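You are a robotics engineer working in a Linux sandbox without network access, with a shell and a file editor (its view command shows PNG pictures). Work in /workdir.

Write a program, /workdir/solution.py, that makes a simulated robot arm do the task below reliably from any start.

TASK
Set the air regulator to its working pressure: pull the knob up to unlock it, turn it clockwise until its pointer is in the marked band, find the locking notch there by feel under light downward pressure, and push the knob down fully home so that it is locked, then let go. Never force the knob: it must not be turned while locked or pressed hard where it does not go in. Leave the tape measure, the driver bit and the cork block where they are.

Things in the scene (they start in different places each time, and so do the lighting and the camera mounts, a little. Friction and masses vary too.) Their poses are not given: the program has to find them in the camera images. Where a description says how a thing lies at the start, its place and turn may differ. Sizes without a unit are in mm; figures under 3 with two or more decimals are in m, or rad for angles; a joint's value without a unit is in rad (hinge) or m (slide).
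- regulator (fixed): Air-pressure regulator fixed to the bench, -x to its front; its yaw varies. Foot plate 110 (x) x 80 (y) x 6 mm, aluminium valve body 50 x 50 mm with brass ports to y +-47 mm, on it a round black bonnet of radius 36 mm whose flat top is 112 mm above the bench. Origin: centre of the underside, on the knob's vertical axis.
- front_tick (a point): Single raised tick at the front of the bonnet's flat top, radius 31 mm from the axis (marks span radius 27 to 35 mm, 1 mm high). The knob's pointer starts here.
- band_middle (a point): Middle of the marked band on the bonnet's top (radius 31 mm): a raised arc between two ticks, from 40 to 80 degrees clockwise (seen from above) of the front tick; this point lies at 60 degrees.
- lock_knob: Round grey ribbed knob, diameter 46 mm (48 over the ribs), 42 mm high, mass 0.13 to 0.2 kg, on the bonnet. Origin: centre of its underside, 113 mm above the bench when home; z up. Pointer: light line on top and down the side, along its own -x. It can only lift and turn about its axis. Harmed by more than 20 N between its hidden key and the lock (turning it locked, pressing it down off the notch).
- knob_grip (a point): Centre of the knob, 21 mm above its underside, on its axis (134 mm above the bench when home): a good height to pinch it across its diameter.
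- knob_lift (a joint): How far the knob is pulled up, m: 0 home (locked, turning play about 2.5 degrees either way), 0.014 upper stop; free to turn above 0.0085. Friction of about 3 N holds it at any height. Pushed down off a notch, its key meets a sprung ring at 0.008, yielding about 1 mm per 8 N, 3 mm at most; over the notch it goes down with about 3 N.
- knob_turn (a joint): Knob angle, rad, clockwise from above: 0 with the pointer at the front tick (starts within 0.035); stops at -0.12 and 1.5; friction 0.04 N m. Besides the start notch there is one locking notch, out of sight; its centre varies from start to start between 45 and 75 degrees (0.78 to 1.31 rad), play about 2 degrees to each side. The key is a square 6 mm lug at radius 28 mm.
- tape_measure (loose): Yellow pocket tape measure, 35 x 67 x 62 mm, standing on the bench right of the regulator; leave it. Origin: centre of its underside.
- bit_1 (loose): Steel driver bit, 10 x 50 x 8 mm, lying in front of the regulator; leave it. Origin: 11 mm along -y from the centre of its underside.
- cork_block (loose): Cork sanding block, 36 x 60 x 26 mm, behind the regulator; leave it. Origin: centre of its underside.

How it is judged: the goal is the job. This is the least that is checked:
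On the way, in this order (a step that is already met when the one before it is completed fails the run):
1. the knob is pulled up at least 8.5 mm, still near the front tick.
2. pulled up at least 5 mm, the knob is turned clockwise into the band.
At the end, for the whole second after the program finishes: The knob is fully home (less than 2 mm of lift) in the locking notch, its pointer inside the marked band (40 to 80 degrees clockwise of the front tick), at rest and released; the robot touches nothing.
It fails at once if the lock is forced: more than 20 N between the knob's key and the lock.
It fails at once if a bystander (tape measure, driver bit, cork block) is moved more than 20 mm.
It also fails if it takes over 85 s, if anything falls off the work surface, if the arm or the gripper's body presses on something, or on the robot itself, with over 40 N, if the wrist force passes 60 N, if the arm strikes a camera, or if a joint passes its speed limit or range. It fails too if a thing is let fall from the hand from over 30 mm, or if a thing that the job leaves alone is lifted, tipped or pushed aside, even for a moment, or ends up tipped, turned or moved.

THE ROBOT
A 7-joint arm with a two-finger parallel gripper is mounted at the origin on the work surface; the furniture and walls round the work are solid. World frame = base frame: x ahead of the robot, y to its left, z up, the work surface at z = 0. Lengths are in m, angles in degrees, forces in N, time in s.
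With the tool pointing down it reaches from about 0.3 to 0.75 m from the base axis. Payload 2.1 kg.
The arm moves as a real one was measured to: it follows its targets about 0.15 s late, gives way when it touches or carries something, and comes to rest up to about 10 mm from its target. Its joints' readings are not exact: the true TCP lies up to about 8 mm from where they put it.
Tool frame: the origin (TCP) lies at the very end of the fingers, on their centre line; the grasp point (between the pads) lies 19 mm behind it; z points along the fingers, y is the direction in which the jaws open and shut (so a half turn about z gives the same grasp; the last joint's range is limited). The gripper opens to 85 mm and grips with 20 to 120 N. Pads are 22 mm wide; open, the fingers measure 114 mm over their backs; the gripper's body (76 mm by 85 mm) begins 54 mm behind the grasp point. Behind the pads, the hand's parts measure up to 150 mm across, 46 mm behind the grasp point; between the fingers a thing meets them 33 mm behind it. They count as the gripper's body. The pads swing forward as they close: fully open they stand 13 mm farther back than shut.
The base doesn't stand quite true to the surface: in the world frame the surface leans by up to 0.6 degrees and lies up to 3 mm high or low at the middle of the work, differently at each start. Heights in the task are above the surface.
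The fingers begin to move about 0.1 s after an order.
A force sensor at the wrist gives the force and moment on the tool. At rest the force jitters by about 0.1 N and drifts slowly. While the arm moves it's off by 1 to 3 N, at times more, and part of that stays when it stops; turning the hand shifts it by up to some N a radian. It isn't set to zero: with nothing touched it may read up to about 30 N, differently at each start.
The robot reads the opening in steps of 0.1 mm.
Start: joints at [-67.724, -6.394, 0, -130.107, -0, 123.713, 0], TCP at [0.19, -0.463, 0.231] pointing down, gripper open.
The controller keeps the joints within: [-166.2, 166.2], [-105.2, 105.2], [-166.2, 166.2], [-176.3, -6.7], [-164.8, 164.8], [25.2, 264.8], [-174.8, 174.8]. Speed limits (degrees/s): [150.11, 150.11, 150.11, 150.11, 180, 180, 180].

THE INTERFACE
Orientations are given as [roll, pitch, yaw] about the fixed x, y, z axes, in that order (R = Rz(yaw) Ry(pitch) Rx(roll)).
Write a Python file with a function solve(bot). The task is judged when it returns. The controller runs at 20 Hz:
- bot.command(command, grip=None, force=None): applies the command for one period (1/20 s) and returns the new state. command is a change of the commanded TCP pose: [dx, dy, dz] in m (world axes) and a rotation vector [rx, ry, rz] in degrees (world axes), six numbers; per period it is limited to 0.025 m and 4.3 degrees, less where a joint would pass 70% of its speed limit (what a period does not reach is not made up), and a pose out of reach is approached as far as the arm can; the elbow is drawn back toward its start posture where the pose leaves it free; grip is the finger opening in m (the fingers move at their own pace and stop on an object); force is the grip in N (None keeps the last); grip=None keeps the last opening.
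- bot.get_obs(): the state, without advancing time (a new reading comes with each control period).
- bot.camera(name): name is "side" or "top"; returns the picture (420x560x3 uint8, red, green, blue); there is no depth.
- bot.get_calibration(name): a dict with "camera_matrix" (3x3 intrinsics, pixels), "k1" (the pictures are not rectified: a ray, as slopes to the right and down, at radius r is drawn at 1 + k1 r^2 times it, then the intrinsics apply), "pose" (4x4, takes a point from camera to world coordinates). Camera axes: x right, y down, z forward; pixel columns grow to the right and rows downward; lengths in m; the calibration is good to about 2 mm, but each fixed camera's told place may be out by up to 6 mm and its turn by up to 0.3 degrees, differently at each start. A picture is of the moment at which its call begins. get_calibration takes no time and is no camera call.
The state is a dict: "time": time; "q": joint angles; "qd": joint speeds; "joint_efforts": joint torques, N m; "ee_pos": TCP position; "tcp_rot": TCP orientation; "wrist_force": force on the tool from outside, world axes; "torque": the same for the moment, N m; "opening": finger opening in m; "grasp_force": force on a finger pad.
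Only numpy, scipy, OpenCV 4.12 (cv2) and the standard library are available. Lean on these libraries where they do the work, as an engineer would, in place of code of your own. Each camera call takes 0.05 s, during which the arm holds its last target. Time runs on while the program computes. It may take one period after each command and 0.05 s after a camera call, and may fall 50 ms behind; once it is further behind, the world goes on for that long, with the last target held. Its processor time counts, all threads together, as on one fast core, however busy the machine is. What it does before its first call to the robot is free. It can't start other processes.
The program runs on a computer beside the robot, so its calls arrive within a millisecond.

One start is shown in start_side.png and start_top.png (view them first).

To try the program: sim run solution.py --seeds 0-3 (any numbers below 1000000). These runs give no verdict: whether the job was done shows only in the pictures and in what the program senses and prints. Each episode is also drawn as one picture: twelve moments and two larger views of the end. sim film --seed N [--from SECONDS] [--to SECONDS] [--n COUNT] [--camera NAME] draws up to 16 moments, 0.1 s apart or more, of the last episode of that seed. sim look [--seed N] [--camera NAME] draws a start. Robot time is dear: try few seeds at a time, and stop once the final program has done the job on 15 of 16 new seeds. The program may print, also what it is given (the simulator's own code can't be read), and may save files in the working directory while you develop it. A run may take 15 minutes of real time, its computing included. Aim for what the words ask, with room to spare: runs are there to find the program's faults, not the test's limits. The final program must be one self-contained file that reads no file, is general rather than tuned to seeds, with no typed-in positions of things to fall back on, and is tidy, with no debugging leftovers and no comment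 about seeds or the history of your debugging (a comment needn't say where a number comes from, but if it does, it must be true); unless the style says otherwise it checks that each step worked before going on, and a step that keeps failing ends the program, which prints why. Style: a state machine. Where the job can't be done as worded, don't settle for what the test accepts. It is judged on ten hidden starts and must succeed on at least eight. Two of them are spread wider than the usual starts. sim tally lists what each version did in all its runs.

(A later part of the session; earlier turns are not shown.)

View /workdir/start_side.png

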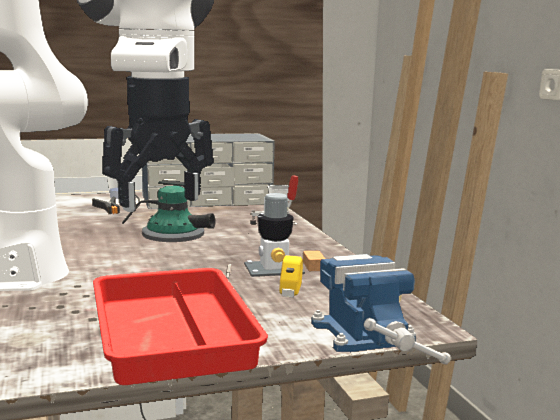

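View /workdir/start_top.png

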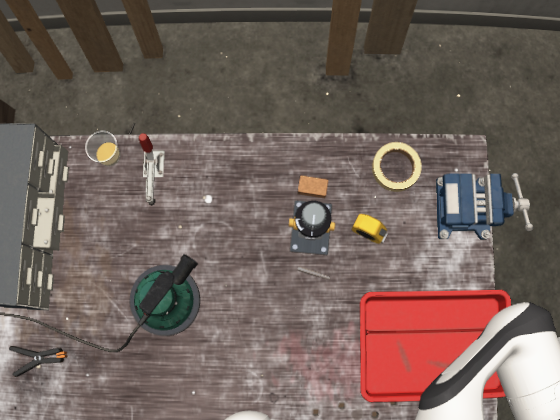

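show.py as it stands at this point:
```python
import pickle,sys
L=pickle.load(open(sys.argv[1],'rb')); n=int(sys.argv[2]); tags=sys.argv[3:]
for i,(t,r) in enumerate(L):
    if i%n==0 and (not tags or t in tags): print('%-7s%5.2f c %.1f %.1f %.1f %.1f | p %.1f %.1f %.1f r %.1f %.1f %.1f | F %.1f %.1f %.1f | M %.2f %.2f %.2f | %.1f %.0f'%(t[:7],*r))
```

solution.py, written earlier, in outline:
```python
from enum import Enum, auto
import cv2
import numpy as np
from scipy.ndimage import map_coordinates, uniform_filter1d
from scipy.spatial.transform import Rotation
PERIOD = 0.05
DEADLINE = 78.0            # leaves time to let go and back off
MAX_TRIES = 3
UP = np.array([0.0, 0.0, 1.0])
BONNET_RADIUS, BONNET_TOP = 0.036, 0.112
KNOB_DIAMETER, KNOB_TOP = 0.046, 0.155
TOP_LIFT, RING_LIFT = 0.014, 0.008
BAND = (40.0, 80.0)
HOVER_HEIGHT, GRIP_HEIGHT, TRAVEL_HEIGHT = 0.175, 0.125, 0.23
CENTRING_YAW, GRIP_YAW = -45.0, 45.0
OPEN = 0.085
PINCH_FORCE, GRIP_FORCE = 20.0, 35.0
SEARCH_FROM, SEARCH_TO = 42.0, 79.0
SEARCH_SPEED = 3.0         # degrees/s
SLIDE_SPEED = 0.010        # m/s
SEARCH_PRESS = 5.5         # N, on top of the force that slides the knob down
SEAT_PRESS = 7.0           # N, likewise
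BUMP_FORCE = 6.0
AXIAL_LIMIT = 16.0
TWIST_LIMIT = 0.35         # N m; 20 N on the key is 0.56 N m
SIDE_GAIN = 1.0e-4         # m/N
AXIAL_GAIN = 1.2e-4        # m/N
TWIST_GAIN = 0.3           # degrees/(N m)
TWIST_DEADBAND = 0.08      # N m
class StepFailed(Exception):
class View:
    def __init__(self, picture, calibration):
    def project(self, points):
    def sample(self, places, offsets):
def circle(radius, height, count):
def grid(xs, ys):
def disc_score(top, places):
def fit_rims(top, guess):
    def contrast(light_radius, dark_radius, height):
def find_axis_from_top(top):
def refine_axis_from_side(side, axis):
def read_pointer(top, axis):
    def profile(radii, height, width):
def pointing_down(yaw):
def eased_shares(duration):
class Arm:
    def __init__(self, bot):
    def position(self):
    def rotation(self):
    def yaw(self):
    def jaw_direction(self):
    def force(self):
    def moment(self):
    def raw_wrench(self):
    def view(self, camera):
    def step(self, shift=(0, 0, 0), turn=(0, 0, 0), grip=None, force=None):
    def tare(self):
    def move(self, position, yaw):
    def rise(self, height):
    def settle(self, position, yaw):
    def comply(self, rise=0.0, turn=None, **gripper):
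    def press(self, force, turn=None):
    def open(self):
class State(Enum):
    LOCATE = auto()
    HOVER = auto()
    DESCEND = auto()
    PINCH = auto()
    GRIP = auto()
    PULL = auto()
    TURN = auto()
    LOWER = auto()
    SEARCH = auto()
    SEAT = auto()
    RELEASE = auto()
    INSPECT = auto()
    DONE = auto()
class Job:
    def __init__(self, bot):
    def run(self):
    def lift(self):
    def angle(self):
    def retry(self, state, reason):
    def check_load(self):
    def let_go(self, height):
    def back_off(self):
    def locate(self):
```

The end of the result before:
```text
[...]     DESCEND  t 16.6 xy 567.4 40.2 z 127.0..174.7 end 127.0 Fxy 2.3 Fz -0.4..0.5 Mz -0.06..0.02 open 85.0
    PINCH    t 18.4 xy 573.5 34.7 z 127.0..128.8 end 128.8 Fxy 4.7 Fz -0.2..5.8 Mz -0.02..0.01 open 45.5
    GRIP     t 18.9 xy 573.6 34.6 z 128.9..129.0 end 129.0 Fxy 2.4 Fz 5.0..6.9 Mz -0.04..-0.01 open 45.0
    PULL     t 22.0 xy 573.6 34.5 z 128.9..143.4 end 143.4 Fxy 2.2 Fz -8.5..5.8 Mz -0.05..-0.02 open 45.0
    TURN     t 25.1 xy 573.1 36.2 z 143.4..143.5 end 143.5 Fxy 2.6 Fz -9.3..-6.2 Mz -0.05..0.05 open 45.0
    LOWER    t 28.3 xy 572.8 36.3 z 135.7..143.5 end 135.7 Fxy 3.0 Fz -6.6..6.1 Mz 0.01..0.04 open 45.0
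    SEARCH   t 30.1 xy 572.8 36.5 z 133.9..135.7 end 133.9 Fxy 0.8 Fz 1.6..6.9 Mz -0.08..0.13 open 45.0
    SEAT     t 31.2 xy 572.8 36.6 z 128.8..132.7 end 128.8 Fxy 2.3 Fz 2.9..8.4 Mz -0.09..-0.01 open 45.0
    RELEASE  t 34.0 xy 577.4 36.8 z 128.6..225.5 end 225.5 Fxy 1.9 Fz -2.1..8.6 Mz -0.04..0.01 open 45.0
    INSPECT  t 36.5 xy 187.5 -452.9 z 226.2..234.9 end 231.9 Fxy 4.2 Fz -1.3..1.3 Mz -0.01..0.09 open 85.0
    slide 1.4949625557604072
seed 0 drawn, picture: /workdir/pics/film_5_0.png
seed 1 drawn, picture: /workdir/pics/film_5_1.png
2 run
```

```bash
cd /workdir; python3 show.py d/log248851.pkl 4 HOVER DESCEND PINCH GRIP TURN SEARCH SEAT RELEASE; python3 -c "
import cv2,numpy as np
a=cv2.imread('d/log248851.png')[150:210,255:315];b=cv2.imread('d/log259897.png')[130:190,212:272]
cv2.imwrite('d/z.png',np.hstack([cv2.resize(i,(720,720),interpolation=cv2.INTER_CUBIC) for i in(a,b)]))"
cat > tp.py <<'E'
import pickle,cv2,numpy as np
from solution import *
C=[pickle.load(open(f,'rb')) for f in('d/g248851.pkl','d/g259897.pkl')]
for s in range(16):
    v=View(cv2.imread(f'd/l_top_{s}.png'),C[s==1]['top'][1]); a=find_axis_from_top(v); print(s,a,fit_rims(v,a)[0],read_pointer(v,a))
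E
python3 tp.py
```

View /workdir/d/z.png

View /workdir/pics/film_5_0.png

```text
HOVER   2.70 c 558.1 -18.2 225.4 -45.0 | p 557.6 -14.9 228.6 r 1.3 -0.3 -44.4 | F -0.6 0.6 -0.2 | M -0.01 0.00 -0.02 | 85.4 0
HOVER   2.90 c 558.1 -18.2 207.9 -45.0 | p 556.8 -17.2 223.1 r 0.9 0.2 -44.5 | F -0.5 -0.4 0.9 | M -0.06 0.01 -0.02 | 85.4 0
HOVER   3.10 c 558.1 -18.2 187.2 -45.0 | p 551.9 -16.7 204.6 r -0.0 1.4 -44.4 | F -0.5 0.7 0.5 | M -0.04 -0.01 -0.02 | 85.4 0
HOVER   3.30 c 558.1 -18.2 175.5 -45.0 | p 551.8 -16.4 183.0 r -0.2 1.7 -44.4 | F -0.8 -0.2 -0.6 | M -0.05 -0.04 -0.03 | 85.4 0
HOVER   3.50 c 558.1 -18.2 175.0 -45.0 | p 553.0 -16.4 174.4 r -0.2 1.7 -44.4 | F -0.8 0.2 -0.4 | M -0.06 -0.04 -0.03 | 85.4 0
HOVER   3.70 c 559.5 -18.8 175.2 -45.1 | p 553.7 -16.6 174.1 r -0.2 1.5 -44.4 | F -1.1 0.1 -0.0 | M -0.04 -0.02 -0.03 | 85.4 0
HOVER   3.90 c 561.9 -19.6 175.8 -45.3 | p 555.6 -17.1 174.2 r -0.1 1.1 -44.6 | F -0.9 -0.1 -0.2 | M -0.05 -0.01 -0.03 | 85.4 0
HOVER   4.10 c 562.9 -20.2 176.2 -45.5 | p 557.6 -17.6 174.4 r 0.0 0.7 -44.8 | F -1.0 0.0 -0.0 | M -0.04 -0.01 -0.02 | 85.4 0
HOVER   4.30 c 562.9 -20.5 176.5 -45.6 | p 558.8 -18.0 174.4 r 0.0 0.4 -44.9 | F -0.9 0.1 0.0 | M -0.03 0.01 -0.03 | 85.4 0
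DESCEND 4.50 c 562.9 -20.5 176.5 -45.6 | p 559.2 -18.3 174.3 r -0.0 0.2 -45.0 | F -0.9 0.1 -0.1 | M -0.02 0.01 -0.01 | 85.4 0
DESCEND 4.70 c 562.9 -20.5 175.5 -45.6 | p 559.3 -18.7 174.0 r -0.1 0.1 -45.0 | F -0.1 -0.1 0.1 | M 0.01 0.00 -0.00 | 85.4 0
DESCEND 4.90 c 562.9 -20.5 170.9 -45.6 | p 559.3 -19.1 173.8 r -0.2 0.1 -45.0 | F 0.1 -0.1 0.2 | M 0.02 -0.02 -0.01 | 85.4 0
DESCEND 5.10 c 562.9 -20.5 163.5 -45.6 | p 558.1 -19.4 171.0 r -0.3 -0.0 -45.0 | F -0.3 -0.0 0.0 | M 0.01 -0.01 0.00 | 85.4 0
DESCEND 5.30 c 562.9 -20.5 154.3 -45.6 | p 557.0 -19.3 163.3 r -0.3 -0.0 -45.0 | F 0.3 -0.3 0.1 | M 0.01 -0.00 -0.00 | 85.4 0
DESCEND 5.50 c 562.9 -20.5 144.8 -45.6 | p 557.0 -19.2 153.2 r -0.2 0.1 -45.0 | F -0.3 -0.4 0.2 | M 0.01 -0.02 -0.01 | 85.4 0
DESCEND 5.70 c 562.9 -20.5 136.3 -45.6 | p 557.2 -19.0 143.6 r -0.2 0.1 -45.0 | F 0.1 -0.3 0.3 | M 0.02 -0.01 -0.00 | 85.4 0
DESCEND 5.90 c 562.9 -20.5 130.2 -45.6 | p 557.4 -19.0 135.8 r -0.2 0.1 -45.0 | F 0.1 -0.6 0.4 | M -0.00 -0.00 -0.00 | 85.4 0
DESCEND 6.10 c 562.9 -20.5 127.4 -45.6 | p 557.7 -19.0 130.6 r -0.2 0.1 -45.0 | F 0.2 0.2 0.1 | M 0.02 -0.01 0.00 | 85.4 0
DESCEND 6.30 c 562.9 -20.5 127.3 -45.6 | p 558.0 -19.2 128.9 r -0.2 -0.0 -45.0 | F 0.0 -0.2 0.1 | M 0.01 -0.01 -0.00 | 85.4 0
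DESCEND 6.50 c 562.9 -20.5 127.3 -45.6 | p 558.1 -19.5 128.8 r -0.2 -0.1 -45.0 | F 0.1 -0.0 0.2 | M 0.01 -0.01 0.00 | 85.4 0
DESCEND 6.70 c 562.9 -20.5 127.3 -45.6 | p 558.1 -19.7 128.8 r -0.3 -0.2 -45.0 | F 0.2 -0.0 0.2 | M 0.02 -0.01 0.00 | 85.4 0
PINCH   6.90 c 563.0 -20.5 127.3 -45.6 | p 558.1 -19.9 128.7 r -0.4 -0.2 -45.0 | F -0.2 0.0 0.1 | M -0.00 0.01 0.00 | 83.5 0
PINCH   7.10 c 562.9 -20.4 127.3 -45.6 | p 558.2 -20.1 128.7 r -0.4 -0.3 -45.0 | F -0.1 0.2 -0.0 | M -0.00 0.00 0.00 | 77.5 0
PINCH   7.30 c 562.9 -20.4 127.3 -45.6 | p 558.2 -20.3 128.6 r -0.5 -0.3 -45.0 | F -0.0 0.1 -0.0 | M -0.01 -0.01 -0.01 | 71.6 0
PINCH   7.50 c 562.9 -20.3 127.3 -45.6 | p 558.2 -20.4 128.5 r -0.5 -0.3 -44.9 | F 0.0 0.0 -0.0 | M 0.01 0.01 0.00 | 65.6 0
PINCH   7.70 c 562.9 -20.3 127.3 -45.6 | p 558.2 -20.5 128.5 r -0.5 -0.4 -44.9 | F -0.0 0.1 -0.1 | M 0.02 -0.00 -0.00 | 59.6 0
PINCH   7.90 c 562.9 -20.3 127.3 -45.6 | p 558.2 -20.7 128.5 r -0.6 -0.4 -44.9 | F 0.0 0.2 -0.0 | M 0.02 0.00 -0.00 | 53.6 0
PINCH   8.10 c 563.0 -20.2 127.3 -45.6 | p 559.3 -19.7 128.8 r -0.5 -0.6 -44.8 | F 0.2 0.5 0.7 | M 0.04 -0.00 -0.00 | 47.6 0
PINCH   8.30 c 562.6 -19.8 127.3 -45.6 | p 559.9 -19.3 129.1 r -0.4 -0.7 -44.8 | F -1.7 1.3 3.8 | M 0.43 0.45 0.02 | 45.2 21
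PINCH   8.50 c 561.9 -19.4 127.3 -45.6 | p 560.0 -19.3 129.1 r -0.4 -0.8 -44.8 | F -1.9 0.8 4.6 | M 0.26 0.50 0.01 | 45.2 21
PINCH   8.70 c 561.9 -19.4 127.3 -45.6 | p 559.1 -19.8 128.4 r -0.5 -0.7 -44.8 | F -0.0 -0.2 -0.1 | M 0.03 0.01 0.01 | 58.4 0
PINCH   8.90 c 561.9 -19.4 127.3 -45.6 | p 558.6 -20.7 127.9 r -0.6 -0.7 -44.9 | F -0.0 -0.0 -0.0 | M 0.02 0.01 -0.00 | 84.6 0
PINCH   9.10 c 561.9 -19.4 131.8 -45.6 | p 558.6 -20.4 127.9 r -0.6 -0.7 -44.8 | F -0.1 0.0 -0.1 | M 0.02 0.01 -0.00 | 85.0 0
PINCH   9.30 c 561.9 -19.4 143.6 -45.6 | p 560.3 -20.6 129.6 r -0.5 -0.9 -44.8 | F -0.2 -0.2 -0.9 | M 0.02 0.03 -0.01 | 85.0 0
PINCH   9.50 c 561.9 -19.4 158.1 -45.6 | p 566.6 -21.0 141.4 r 0.3 -1.8 -44.8 | F -0.2 0.0 -0.3 | M 0.01 0.03 0.01 | 85.0 0
PINCH   9.70 c 561.9 -19.4 169.9 -45.6 | p 567.3 -21.3 157.2 r 0.5 -2.2 -44.9 | F 0.2 0.1 -0.2 | M 0.03 0.07 0.00 | 85.0 0
PINCH   9.90 c 561.9 -19.4 174.4 -45.6 | p 566.4 -21.6 168.3 r 0.4 -2.3 -44.9 | F -0.4 0.2 -0.0 | M 0.03 0.07 0.00 | 85.0 0
HOVER  10.10 c 561.7 -19.4 174.4 -41.6 | p 565.7 -21.5 170.4 r 0.3 -2.3 -44.8 | F 0.0 -0.1 -0.3 | M 0.02 0.07 0.01 | 85.0 0
HOVER  10.30 c 561.3 -19.2 174.5 -30.6 | p 565.4 -21.0 170.3 r 0.1 -2.2 -40.7 | F -0.1 -0.4 -0.1 | M 0.02 0.07 0.00 | 85.0 0
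HOVER  10.50 c 560.7 -18.9 174.6 -14.3 | p 565.2 -21.1 170.2 r -0.3 -2.2 -29.5 | F -0.4 -0.6 0.4 | M -0.01 0.08 -0.01 | 85.0 0
HOVER  10.70 c 560.0 -18.6 174.7 4.5 | p 564.6 -21.1 170.0 r -0.9 -1.9 -13.8 | F -0.2 -1.1 0.7 | M -0.03 0.08 -0.03 | 85.0 0
HOVER  10.90 c 559.3 -18.3 174.8 22.4 | p 563.8 -21.8 169.9 r -1.3 -1.4 3.1 | F -0.8 -1.7 -0.4 | M -0.09 0.07 -0.05 | 85.0 0
HOVER  11.10 c 558.8 -18.0 174.9 36.4 | p 563.2 -21.5 170.3 r -1.4 -0.8 19.7 | F -1.6 -2.4 -0.5 | M -0.12 0.05 -0.06 | 85.0 0
HOVER  11.30 c 558.5 -17.9 175.0 44.0 | p 562.6 -21.0 170.7 r -1.4 -0.3 33.0 | F -2.1 -2.7 0.1 | M -0.13 0.03 -0.07 | 85.0 0
HOVER  11.50 c 558.5 -17.9 175.0 45.0 | p 562.2 -20.9 170.8 r -1.3 -0.1 40.1 | F -1.7 -2.6 -0.9 | M -0.15 0.01 -0.08 | 85.0 0
HOVER  11.70 c 557.9 -17.4 175.6 45.3 | p 562.1 -20.9 170.8 r -1.3 0.0 41.8 | F -1.7 -2.7 -0.1 | M -0.17 0.01 -0.08 | 85.0 0
HOVER  11.90 c 555.9 -15.7 178.1 46.5 | p 561.6 -20.4 171.3 r -1.1 0.1 42.6 | F -1.4 -2.8 -0.3 | M -0.17 -0.01 -0.07 | 85.0 0
HOVER  12.10 c 554.2 -14.5 180.0 47.3 | p 560.5 -19.1 173.1 r -0.6 0.1 43.6 | F -1.6 -2.7 -0.4 | M -0.18 -0.03 -0.09 | 85.0 0
HOVER  12.30 c 553.4 -14.0 180.6 47.8 | p 559.0 -18.1 175.1 r -0.2 0.1 44.4 | F -1.9 -2.5 -0.2 | M -0.18 -0.02 -0.10 | 85.0 0
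DESCEND12.50 c 553.2 -13.9 180.5 47.9 | p 558.3 -17.6 175.5 r -0.0 0.1 44.8 | F -1.6 -2.5 -0.2 | M -0.19 -0.02 -0.08 | 85.0 0
DESCEND12.70 c 553.2 -13.9 180.4 47.9 | p 558.2 -17.5 175.5 r 0.0 0.0 44.9 | F 0.1 -0.1 -0.1 | M -0.00 -0.02 -0.00 | 85.0 0
DESCEND12.90 c 553.2 -13.9 177.6 47.9 | p 558.1 -17.4 175.5 r 0.0 0.0 45.0 | F 0.1 0.0 -0.1 | M -0.01 -0.00 -0.01 | 85.0 0
DESCEND13.10 c 553.2 -13.9 171.3 47.9 | p 557.5 -17.3 174.9 r 0.1 0.1 45.0 | F 0.3 0.2 0.0 | M -0.01 -0.02 -0.00 | 85.0 0
DESCEND13.30 c 553.2 -13.9 162.6 47.9 | p 552.9 -17.1 170.3 r 0.5 0.5 45.0 | F 0.3 -0.2 -0.1 | M -0.01 -0.01 -0.00 | 85.0 0
DESCEND13.50 c 553.2 -13.9 152.8 47.9 | p 548.7 -16.8 162.2 r 1.2 1.1 45.0 | F -0.4 0.2 0.0 | M -0.00 -0.03 -0.00 | 85.0 0
DESCEND13.70 c 553.2 -13.9 143.4 47.9 | p 548.1 -16.7 151.9 r 1.5 1.2 45.0 | F -0.1 -0.1 0.1 | M -0.02 -0.06 -0.01 | 85.0 0
DESCEND13.90 c 553.2 -13.9 135.8 47.9 | p 548.3 -16.6 142.5 r 1.5 1.2 45.1 | F -0.4 -0.3 0.2 | M 0.00 -0.06 -0.01 | 85.0 0
DESCEND14.10 c 553.2 -13.9 131.1 47.9 | p 548.5 -16.5 135.7 r 1.5 1.2 45.1 | F -0.3 0.2 0.5 | M -0.00 -0.04 -0.01 | 85.0 0
DESCEND14.30 c 553.2 -13.9 130.0 47.9 | p 548.8 -16.5 132.2 r 1.5 1.2 45.1 | F -0.1 0.1 0.1 | M 0.00 -0.05 -0.00 | 85.0 0
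DESCEND14.50 c 553.2 -13.9 130.0 47.9 | p 549.0 -16.6 131.8 r 1.5 1.2 45.1 | F -0.1 -0.0 0.2 | M -0.00 -0.05 -0.01 | 85.0 0
DESCEND14.70 c 553.2 -13.9 130.0 47.9 | p 549.0 -16.6 131.8 r 1.5 1.2 45.1 | F -0.1 -0.2 0.2 | M -0.01 -0.06 -0.01 | 85.0 0
PINCH  14.90 c 553.2 -13.9 130.0 47.9 | p 549.0 -16.5 131.8 r 1.5 1.2 45.1 | F -0.1 -0.0 0.0 | M 0.00 -0.00 -0.00 | 85.0 0
PINCH  15.10 c 553.2 -13.9 130.0 47.9 | p 549.1 -16.5 131.8 r 1.5 1.2 45.1 | F 0.1 0.1 -0.0 | M 0.01 0.01 -0.00 | 80.6 0
PINCH  15.30 c 553.2 -13.9 130.0 47.9 | p 549.0 -16.5 131.8 r 1.5 1.2 45.1 | F 0.0 -0.0 -0.1 | M -0.01 0.01 0.00 | 74.6 0
PINCH  15.50 c 553.2 -13.9 130.0 47.9 | p 549.1 -16.5 131.8 r 1.5 1.2 45.1 | F 0.1 -0.1 -0.1 | M 0.01 -0.01 0.00 | 68.5 0
PINCH  15.70 c 553.4 -14.1 130.0 47.9 | p 551.2 -18.4 132.3 r 1.1 0.9 45.0 | F 0.6 -0.5 1.0 | M -0.09 -0.09 0.00 | 62.5 0
PINCH  15.90 c 553.7 -14.5 130.0 47.9 | p 553.3 -20.3 133.0 r 0.8 0.6 44.9 | F 0.9 -1.4 1.4 | M -0.34 -0.21 -0.00 | 56.5 1
PINCH  16.10 c 554.1 -15.2 130.0 47.9 | p 555.5 -22.2 133.9 r 0.5 0.4 44.8 | F 1.7 -2.3 1.7 | M -0.55 -0.34 -0.01 | 50.5 1
PINCH  16.30 c 554.9 -16.3 130.0 47.9 | p 557.2 -23.9 134.7 r 0.2 0.2 44.8 | F 0.8 -4.0 5.5 | M -1.15 -0.22 0.01 | 45.2 21
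PINCH  16.50 c 555.2 -17.7 130.0 47.9 | p 557.2 -23.9 134.7 r 0.3 0.2 44.8 | F 0.7 -2.8 4.0 | M -0.86 -0.16 0.00 | 45.2 21
PINCH  16.70 c 555.5 -18.7 130.0 47.9 | p 557.2 -24.0 134.7 r 0.2 0.2 44.9 | F 0.6 -1.9 4.4 | M -0.59 -0.13 -0.03 | 45.2 21
GRIP   16.90 c 555.7 -19.3 130.0 47.9 | p 557.3 -24.0 134.8 r 0.2 0.2 44.9 | F -1.0 -1.3 8.0 | M -0.40 0.45 -0.02 | 44.7 41
GRIP   17.10 c 555.2 -19.8 130.0 47.9 | p 557.3 -24.1 134.8 r 0.2 0.2 44.9 | F -1.2 -0.8 7.0 | M -0.25 0.44 -0.01 | 44.7 41
GRIP   17.30 c 554.7 -20.1 130.0 47.9 | p 557.3 -24.1 134.8 r 0.2 0.2 44.9 | F -1.3 -0.7 6.7 | M -0.19 0.42 -0.03 | 44.7 41
TURN   20.70 c 554.7 -21.0 161.5 47.2 | p 557.3 -24.4 149.4 r 0.3 0.2 44.9 | F 2.0 0.0 -8.3 | M -0.14 -0.48 -0.03 | 44.7 40
TURN   20.90 c 555.5 -21.0 161.5 45.3 | p 557.3 -24.3 149.4 r 0.4 0.2 44.8 | F 2.0 0.1 -8.9 | M -0.16 -0.51 0.03 | 44.7 40
TURN   21.10 c 556.2 -20.9 161.5 42.2 | p 557.3 -24.3 149.4 r 0.5 0.1 43.6 | F 1.1 0.3 -8.3 | M -0.16 -0.25 0.05 | 44.7 40
TURN   21.30 c 556.4 -20.8 161.5 38.1 | p 557.2 -24.1 149.4 r 0.5 0.1 40.7 | F -0.5 0.9 -7.1 | M -0.12 0.10 0.05 | 44.7 40
TURN   21.50 c 556.1 -20.5 161.5 33.4 | p 557.0 -23.9 149.4 r 0.6 0.1 36.7 | F -1.1 0.7 -6.3 | M -0.07 0.29 0.06 | 44.7 40
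TURN   21.70 c 555.6 -20.1 161.5 28.2 | p 556.7 -23.5 149.4 r 0.6 0.2 32.0 | F -1.7 0.7 -5.6 | M -0.05 0.39 0.06 | 44.7 40
TURN   21.90 c 555.0 -19.6 161.5 22.9 | p 556.6 -23.1 149.4 r 0.6 0.3 26.8 | F -1.7 1.1 -5.5 | M -0.04 0.47 0.08 | 44.7 40
TURN   22.10 c 554.3 -19.1 161.5 17.9 | p 556.4 -22.6 149.4 r 0.7 0.4 21.7 | F -1.7 0.9 -5.5 | M -0.02 0.52 0.07 | 44.7 40
TURN   22.30 c 553.5 -18.6 161.5 13.5 | p 556.2 -22.2 149.4 r 0.7 0.4 16.7 | F -1.6 1.8 -6.0 | M 0.01 0.52 0.09 | 44.7 40
TURN   22.50 c 553.0 -17.9 161.5 9.9 | p 556.0 -21.7 149.4 r 0.6 0.5 12.3 | F -0.8 1.3 -6.5 | M -0.02 0.21 0.07 | 44.7 40
TURN   22.70 c 552.8 -17.4 161.5 7.4 | p 555.9 -21.4 149.4 r 0.6 0.5 8.8 | F -0.1 1.4 -6.7 | M -0.05 0.09 0.07 | 44.7 40
TURN   22.90 c 552.8 -16.8 161.5 6.0 | p 555.9 -21.1 149.4 r 0.6 0.6 6.3 | F 0.2 1.4 -6.9 | M -0.08 0.01 0.08 | 44.7 40
TURN   23.10 c 552.8 -16.4 161.5 5.4 | p 555.9 -21.0 149.4 r 0.5 0.6 5.0 | F 0.1 1.1 -6.9 | M -0.13 0.02 0.07 | 44.7 40
TURN   23.30 c 552.9 -16.0 161.5 4.7 | p 555.9 -20.9 149.5 r 0.5 0.6 4.2 | F 0.2 0.9 -6.8 | M -0.17 0.00 0.07 | 44.7 40
TURN   23.50 c 553.0 -15.7 161.5 4.3 | p 555.9 -20.8 149.4 r 0.5 0.6 3.5 | F 0.2 0.9 -7.0 | M -0.20 0.03 0.07 | 44.7 40
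SEARCH 26.90 c 558.7 -14.0 132.4 3.9 | p 555.7 -20.6 141.8 r 0.5 0.6 2.8 | F -0.6 -0.2 6.4 | M -0.23 0.25 0.09 | 44.7 41
SEARCH 27.10 c 558.4 -14.1 132.2 3.3 | p 555.7 -20.6 141.7 r 0.5 0.6 2.5 | F -0.3 0.1 6.9 | M -0.21 0.27 0.12 | 44.7 41
SEARCH 27.30 c 558.3 -14.1 132.1 2.7 | p 555.7 -20.6 141.6 r 0.5 0.6 2.1 | F -0.3 0.1 6.9 | M -0.21 0.27 0.18 | 44.7 41
SEARCH 27.50 c 558.1 -14.0 132.1 2.1 | p 555.7 -20.4 141.6 r 0.5 0.6 1.5 | F -0.4 0.3 7.6 | M -0.18 0.29 0.18 | 44.7 41
SEARCH 27.70 c 557.9 -13.9 132.3 1.5 | p 555.7 -20.4 141.6 r 0.5 0.6 0.9 | F -0.5 0.2 7.4 | M -0.17 0.32 0.18 | 44.7 41
SEARCH 27.90 c 557.6 -13.8 132.5 0.9 | p 555.7 -20.4 141.6 r 0.5 0.6 0.4 | F -0.5 0.1 7.6 | M -0.15 0.30 0.17 | 44.7 41
SEARCH 28.10 c 557.4 -13.7 132.7 0.3 | p 555.7 -20.3 141.6 r 0.5 0.6 -0.2 | F -0.4 0.2 7.8 | M -0.14 0.31 0.17 | 44.7 41
SEARCH 28.30 c 557.2 -13.6 132.9 -0.3 | p 555.7 -20.2 141.5 r 0.5 0.6 -0.8 | F -0.7 0.4 7.8 | M -0.13 0.32 0.17 | 44.7 41
SEARCH 28.50 c 556.9 -13.5 133.2 -0.9 | p 555.7 -20.2 141.6 r 0.5 0.6 -1.5 | F -0.7 0.1 7.8 | M -0.13 0.31 0.18 | 44.7 41
SEARCH 28.70 c 556.8 -13.4 133.4 -1.5 | p 555.7 -20.1 141.5 r 0.5 0.6 -2.1 | F -0.5 0.4 7.9 | M -0.11 0.32 0.16 | 44.7 41
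SEARCH 28.90 c 556.5 -13.3 133.7 -2.1 | p 555.8 -20.0 141.6 r 0.5 0.6 -2.6 | F -0.6 0.3 7.8 | M -0.11 0.33 0.16 | 44.7 41
SEARCH 29.10 c 556.3 -13.1 134.1 -2.7 | p 555.7 -20.0 141.6 r 0.5 0.6 -3.3 | F -0.5 0.4 7.9 | M -0.13 0.32 0.16 | 44.7 41
SEARCH 29.30 c 556.1 -13.1 134.4 -3.3 | p 555.7 -20.0 141.5 r 0.4 0.6 -3.9 | F -0.6 0.2 7.8 | M -0.14 0.31 0.18 | 44.7 41
SEARCH 29.50 c 555.9 -13.0 134.8 -3.9 | p 555.7 -19.9 141.6 r 0.4 0.6 -4.5 | F -0.5 0.4 7.8 | M -0.16 0.29 0.19 | 44.7 41
SEARCH 29.70 c 555.7 -12.8 135.0 -4.5 | p 555.8 -19.8 141.6 r 0.4 0.6 -5.1 | F -0.3 0.1 7.5 | M -0.18 0.29 0.18 | 44.7 41
SEARCH 29.90 c 555.5 -12.7 135.2 -5.1 | p 555.8 -19.8 141.6 r 0.4 0.6 -5.7 | F -0.4 0.3 7.5 | M -0.19 0.29 0.19 | 44.7 41
SEARCH 30.10 c 555.3 -12.6 135.4 -5.7 | p 555.7 -19.7 141.5 r 0.4 0.6 -6.3 | F -0.5 -0.0 7.9 | M -0.19 0.31 0.19 | 44.7 41
SEARCH 30.30 c 555.1 -12.6 135.7 -6.3 | p 555.8 -19.6 141.5 r 0.4 0.6 -6.9 | F -0.3 0.2 7.7 | M -0.16 0.30 0.17 | 44.7 41
SEARCH 30.50 c 555.0 -12.5 135.9 -6.9 | p 555.8 -19.6 141.6 r 0.4 0.6 -7.5 | F -0.4 0.2 7.7 | M -0.16 0.30 0.17 | 44.7 41
SEARCH 30.70 c 554.9 -12.5 136.1 -7.5 | p 555.8 -19.6 141.6 r 0.4 0.6 -8.1 | F -0.4 0.2 7.6 | M -0.17 0.27 0.19 | 44.7 41
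SEARCH 30.90 c 554.7 -12.4 136.3 -8.1 | p 555.8 -19.5 141.6 r 0.4 0.6 -8.7 | F -0.3 0.0 7.7 | M -0.19 0.26 0.20 | 44.7 41
SEARCH 31.10 c 554.5 -12.4 136.6 -8.7 | p 555.8 -19.4 141.6 r 0.4 0.6 -9.3 | F -0.4 0.0 7.7 | M -0.18 0.26 0.18 | 44.7 41
SEARCH 31.30 c 554.4 -12.3 136.7 -9.3 | p 555.8 -19.4 141.6 r 0.4 0.6 -9.9 | F -0.3 0.3 7.5 | M -0.15 0.26 0.17 | 44.7 41
SEARCH 31.50 c 554.3 -12.3 136.8 -9.9 | p 555.8 -19.3 141.6 r 0.4 0.7 -10.5 | F -0.4 0.3 7.4 | M -0.14 0.26 0.17 | 44.7 41
SEARCH 31.70 c 554.2 -12.2 136.9 -10.5 | p 555.9 -19.2 141.6 r 0.4 0.6 -11.1 | F -0.1 0.2 7.2 | M -0.16 0.23 0.19 | 44.7 41
SEARCH 31.90 c 554.2 -12.1 136.9 -11.1 | p 555.8 -19.2 141.5 r 0.4 0.7 -11.7 | F -0.2 0.1 7.1 | M -0.19 0.23 0.19 | 44.7 41
SEARCH 32.10 c 554.1 -12.0 137.0 -11.7 | p 555.9 -19.1 141.6 r 0.4 0.6 -12.3 | F -0.1 0.1 7.1 | M -0.18 0.19 0.18 | 44.7 41
SEARCH 32.30 c 554.1 -12.0 136.9 -12.3 | p 555.9 -19.1 141.6 r 0.4 0.6 -12.9 | F 0.0 0.1 7.2 | M -0.17 0.23 0.18 | 44.7 41
SEARCH 32.50 c 554.0 -11.9 136.9 -12.9 | p 555.9 -19.0 141.6 r 0.4 0.6 -13.5 | F -0.0 0.4 7.3 | M -0.18 0.20 0.19 | 44.7 41
SEARCH 32.70 c 554.0 -11.9 137.0 -13.5 | p 555.9 -19.0 141.6 r 0.3 0.6 -14.1 | F 0.1 0.1 7.2 | M -0.17 0.18 0.18 | 44.7 41
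SEARCH 32.90 c 554.0 -11.9 137.0 -14.1 | p 555.9 -18.9 141.6 r 0.3 0.6 -14.7 | F -0.0 0.1 7.1 | M -0.18 0.18 0.20 | 44.7 41
SEARCH 33.10 c 554.0 -11.8 137.0 -14.7 | p 556.0 -18.9 141.6 r 0.3 0.6 -15.3 | F -0.1 0.4 7.4 | M -0.16 0.20 0.19 | 44.7 41
SEARCH 33.30 c 554.1 -11.7 137.0 -15.3 | p 556.0 -18.8 141.6 r 0.3 0.6 -15.9 | F 0.2 0.2 7.1 | M -0.20 0.17 0.18 | 44.7 41
SEARCH 33.50 c 554.2 -11.6 137.0 -15.9 | p 556.0 -18.7 141.6 r 0.3 0.6 -16.5 | F 0.1 0.3 7.2 | M -0.18 0.19 0.19 | 44.7 41
SEARCH 33.70 c 554.2 -11.6 137.0 -16.5 | p 556.0 -18.7 141.6 r 0.3 0.6 -17.1 | F 0.2 0.2 7.2 | M -0.20 0.19 0.21 | 44.7 41
SEARCH 33.90 c 554.3 -11.5 137.0 -17.1 | p 556.1 -18.6 141.6 r 0.3 0.5 -17.7 | F 0.2 -0.1 7.3 | M -0.22 0.20 0.20 | 44.7 41
SEARCH 34.10 c 554.3 -11.5 137.0 -17.7 | p 556.1 -18.6 141.6 r 0.3 0.5 -18.3 | F 0.1 0.1 7.1 | M -0.20 0.20 0.20 | 44.7 41
SEARCH 34.30 c 554.4 -11.5 137.0 -18.3 | p 556.1 -18.5 141.5 r 0.3 0.5 -18.9 | F 0.0 0.1 7.0 | M -0.20 0.20 0.20 | 44.7 41
SEARCH 34.50 c 554.4 -11.5 137.0 -18.9 | p 556.1 -18.4 141.6 r 0.3 0.5 -19.5 | F 0.1 0.1 7.3 | M -0.20 0.20 0.19 | 44.7 41
SEARCH 34.70 c 554.4 -11.4 137.0 -19.5 | p 556.1 -18.4 141.6 r 0.3 0.5 -20.2 | F 0.1 0.1 7.2 | M -0.21 0.19 0.18 | 44.7 41
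SEARCH 34.90 c 554.4 -11.3 137.0 -20.1 | p 556.1 -18.4 141.5 r 0.3 0.5 -20.8 | F -0.1 0.3 7.0 | M -0.19 0.19 0.16 | 44.7 41
SEARCH 35.10 c 554.5 -11.2 136.9 -20.7 | p 556.2 -18.3 141.5 r 0.3 0.5 -21.4 | F 0.4 0.1 7.0 | M -0.20 0.18 0.19 | 44.7 41
SEARCH 35.30 c 554.6 -11.2 136.8 -21.3 | p 556.2 -18.2 141.4 r 0.3 0.5 -22.0 | F -0.0 0.1 7.0 | M -0.22 0.16 0.18 | 44.7 41
SEARCH 35.50 c 554.7 -11.2 136.6 -21.9 | p 556.2 -18.2 141.3 r 0.3 0.5 -22.6 | F 0.3 -0.0 6.8 | M -0.22 0.14 0.20 | 44.7 41
SEAT   35.70 c 555.3 -11.2 135.5 -22.4 | p 556.1 -18.0 139.9 r 0.4 0.3 -23.4 | F 2.5 0.3 2.4 | M -0.23 -0.45 0.03 | 44.7 40
SEAT   35.90 c 556.3 -11.0 133.5 -22.4 | p 556.2 -17.9 138.9 r 0.4 0.1 -23.8 | F 2.7 0.2 2.2 | M -0.30 -0.47 0.07 | 44.7 40
SEAT   36.10 c 557.4 -10.9 131.5 -22.4 | p 556.2 -17.9 138.1 r 0.5 0.1 -23.8 | F 2.7 0.2 2.1 | M -0.33 -0.45 0.08 | 44.7 40
SEAT   36.30 c 558.4 -10.8 129.5 -22.4 | p 556.2 -17.9 136.2 r 0.4 0.1 -23.8 | F 2.4 0.2 2.0 | M -0.30 -0.33 0.07 | 44.7 40
SEAT   36.50 c 558.9 -10.7 128.1 -22.4 | p 556.3 -17.9 134.8 r 0.4 0.1 -23.9 | F -0.1 0.2 7.2 | M -0.34 0.36 0.07 | 44.7 41
SEAT   36.70 c 558.9 -10.7 127.1 -22.4 | p 556.3 -17.9 134.8 r 0.4 0.1 -23.9 | F -0.3 0.2 6.8 | M -0.36 0.36 0.08 | 44.7 41
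SEAT   36.90 c 558.8 -10.6 126.2 -22.4 | p 556.3 -17.9 134.8 r 0.4 0.1 -23.9 | F -0.2 0.1 6.8 | M -0.37 0.36 0.07 | 44.7 41
SEAT   37.10 c 558.7 -10.5 125.3 -22.4 | p 556.3 -17.9 134.8 r 0.4 0.1 -23.9 | F -0.1 -0.0 7.1 | M -0.39 0.34 0.08 | 44.7 41
SEAT   37.30 c 558.7 -10.5 124.6 -22.4 | p 556.3 -17.8 134.8 r 0.4 0.1 -23.9 | F 0.0 -0.0 7.5 | M -0.40 0.31 0.09 | 44.7 41
SEAT   37.50 c 558.7 -10.5 124.1 -22.4 | p 556.3 -17.9 134.8 r 0.4 0.1 -23.9 | F 0.2 -0.1 7.8 | M -0.41 0.27 0.07 | 44.7 41
RELEASE37.70 c 558.7 -10.6 126.1 -22.4 | p 556.3 -17.8 134.8 r 0.4 0.1 -23.9 | F 0.1 -0.1 7.8 | M -0.41 0.26 0.07 | 44.7 41
RELEASE37.90 c 558.8 -10.6 128.1 -22.4 | p 556.3 -17.9 134.8 r 0.4 0.1 -23.9 | F 0.1 -0.1 8.0 | M -0.42 0.27 0.08 | 44.7 41
RELEASE38.10 c 558.8 -10.6 130.1 -22.4 | p 556.3 -17.9 134.8 r 0.4 0.1 -23.9 | F -0.1 -0.1 7.5 | M -0.43 0.33 0.09 | 44.7 41
RELEASE38.30 c 558.7 -10.7 132.1 -22.4 | p 556.4 -17.9 134.9 r 0.4 0.1 -23.9 | F -0.4 -0.1 6.2 | M -0.44 0.41 0.07 | 44.7 41
RELEASE38.50 c 558.5 -10.7 134.1 -22.4 | p 556.4 -17.8 134.9 r 0.4 0.1 -23.9 | F -0.7 -0.1 5.3 | M -0.44 0.52 0.07 | 44.7 41
RELEASE38.70 c 558.2 -10.8 135.7 -22.4 | p 556.5 -17.9 134.9 r 0.4 0.1 -23.9 | F -1.0 -0.2 4.5 | M -0.45 0.59 0.08 | 44.7 41
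RELEASE38.90 c 557.8 -10.8 136.8 -22.4 | p 556.5 -17.9 135.0 r 0.4 0.1 -23.9 | F -0.8 -0.1 3.4 | M -0.44 0.53 0.08 | 44.7 41
RELEASE39.10 c 557.5 -10.9 137.5 -22.3 | p 556.5 -17.9 135.0 r 0.4 0.1 -23.9 | F -0.7 -0.1 2.7 | M -0.44 0.51 0.09 | 44.7 41
RELEASE39.30 c 557.4 -10.9 137.6 -22.3 | p 556.3 -17.6 134.9 r 0.4 0.1 -23.9 | F 0.4 2.0 -0.3 | M 0.09 0.17 0.06 | 50.5 0
RELEASE39.50 c 557.4 -10.9 137.6 -22.3 | p 556.5 -14.3 134.9 r 0.5 0.1 -23.7 | F 0.8 2.6 -0.1 | M 0.15 0.11 0.06 | 78.7 0
RELEASE39.70 c 557.4 -10.9 142.8 -22.3 | p 556.5 -14.3 134.9 r 0.5 0.1 -23.7 | F 1.1 2.4 -0.1 | M 0.14 0.10 0.06 | 85.0 0
RELEASE39.90 c 557.4 -10.9 163.5 -22.3 | p 560.5 -14.4 140.4 r 0.7 -0.5 -23.8 | F 1.5 2.3 -0.7 | M 0.12 0.12 0.06 | 85.0 0
RELEASE40.10 c 557.4 -10.9 192.6 -22.3 | p 564.6 -14.4 164.6 r 1.0 -1.2 -23.8 | F 0.6 2.1 -0.7 | M 0.13 0.14 0.06 | 85.0 0
RELEASE40.30 c 557.4 -10.9 218.7 -22.3 | p 564.0 -14.2 197.7 r 1.2 -1.3 -23.8 | F 0.6 3.4 -0.2 | M 0.12 0.16 0.07 | 85.0 0
RELEASE40.50 c 557.4 -10.9 232.1 -22.3 | p 562.4 -13.9 222.2 r 1.2 -1.3 -23.8 | F 1.7 2.0 0.4 | M 0.12 0.17 0.07 | 85.0 0
0 [ 0.56  -0.019  0.   ] 0.8069713 -1.0
1 [0.565 0.044 0.   ] 0.91489273 -6.0
2 [ 0.554 -0.07   0.   ] 0.9753362 -7.0
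3 [0.483 0.02  0.   ] 0.78618866 1.0
4 [0.456 0.023 0.   ] 0.88440204 3.0
5 [0.546 0.021 0.   ] 0.9197264 None
6 [0.525 0.049 0.   ] 0.77553326 -2.0
7 [0.476 0.032 0.   ] 0.7323525 -3.0
8 [ 0.464 -0.005  0.   ] 0.8867128 -2.0
9 [0.495 0.018 0.   ] 0.8442088 None
10 [0.503 0.059 0.   ] 0.815991 -1.0
11 [ 0.454 -0.025  0.   ] 0.89934075 -3.0
12 [0.577 0.033 0.   ] 0.74334234 6.0
13 [0.488 0.134 0.   ] 0.792584 2.0
14 [0.522 0.077 0.   ] 0.8358268 -8.0
15 [0.518 0.092 0.   ] 0.61144114 None
```

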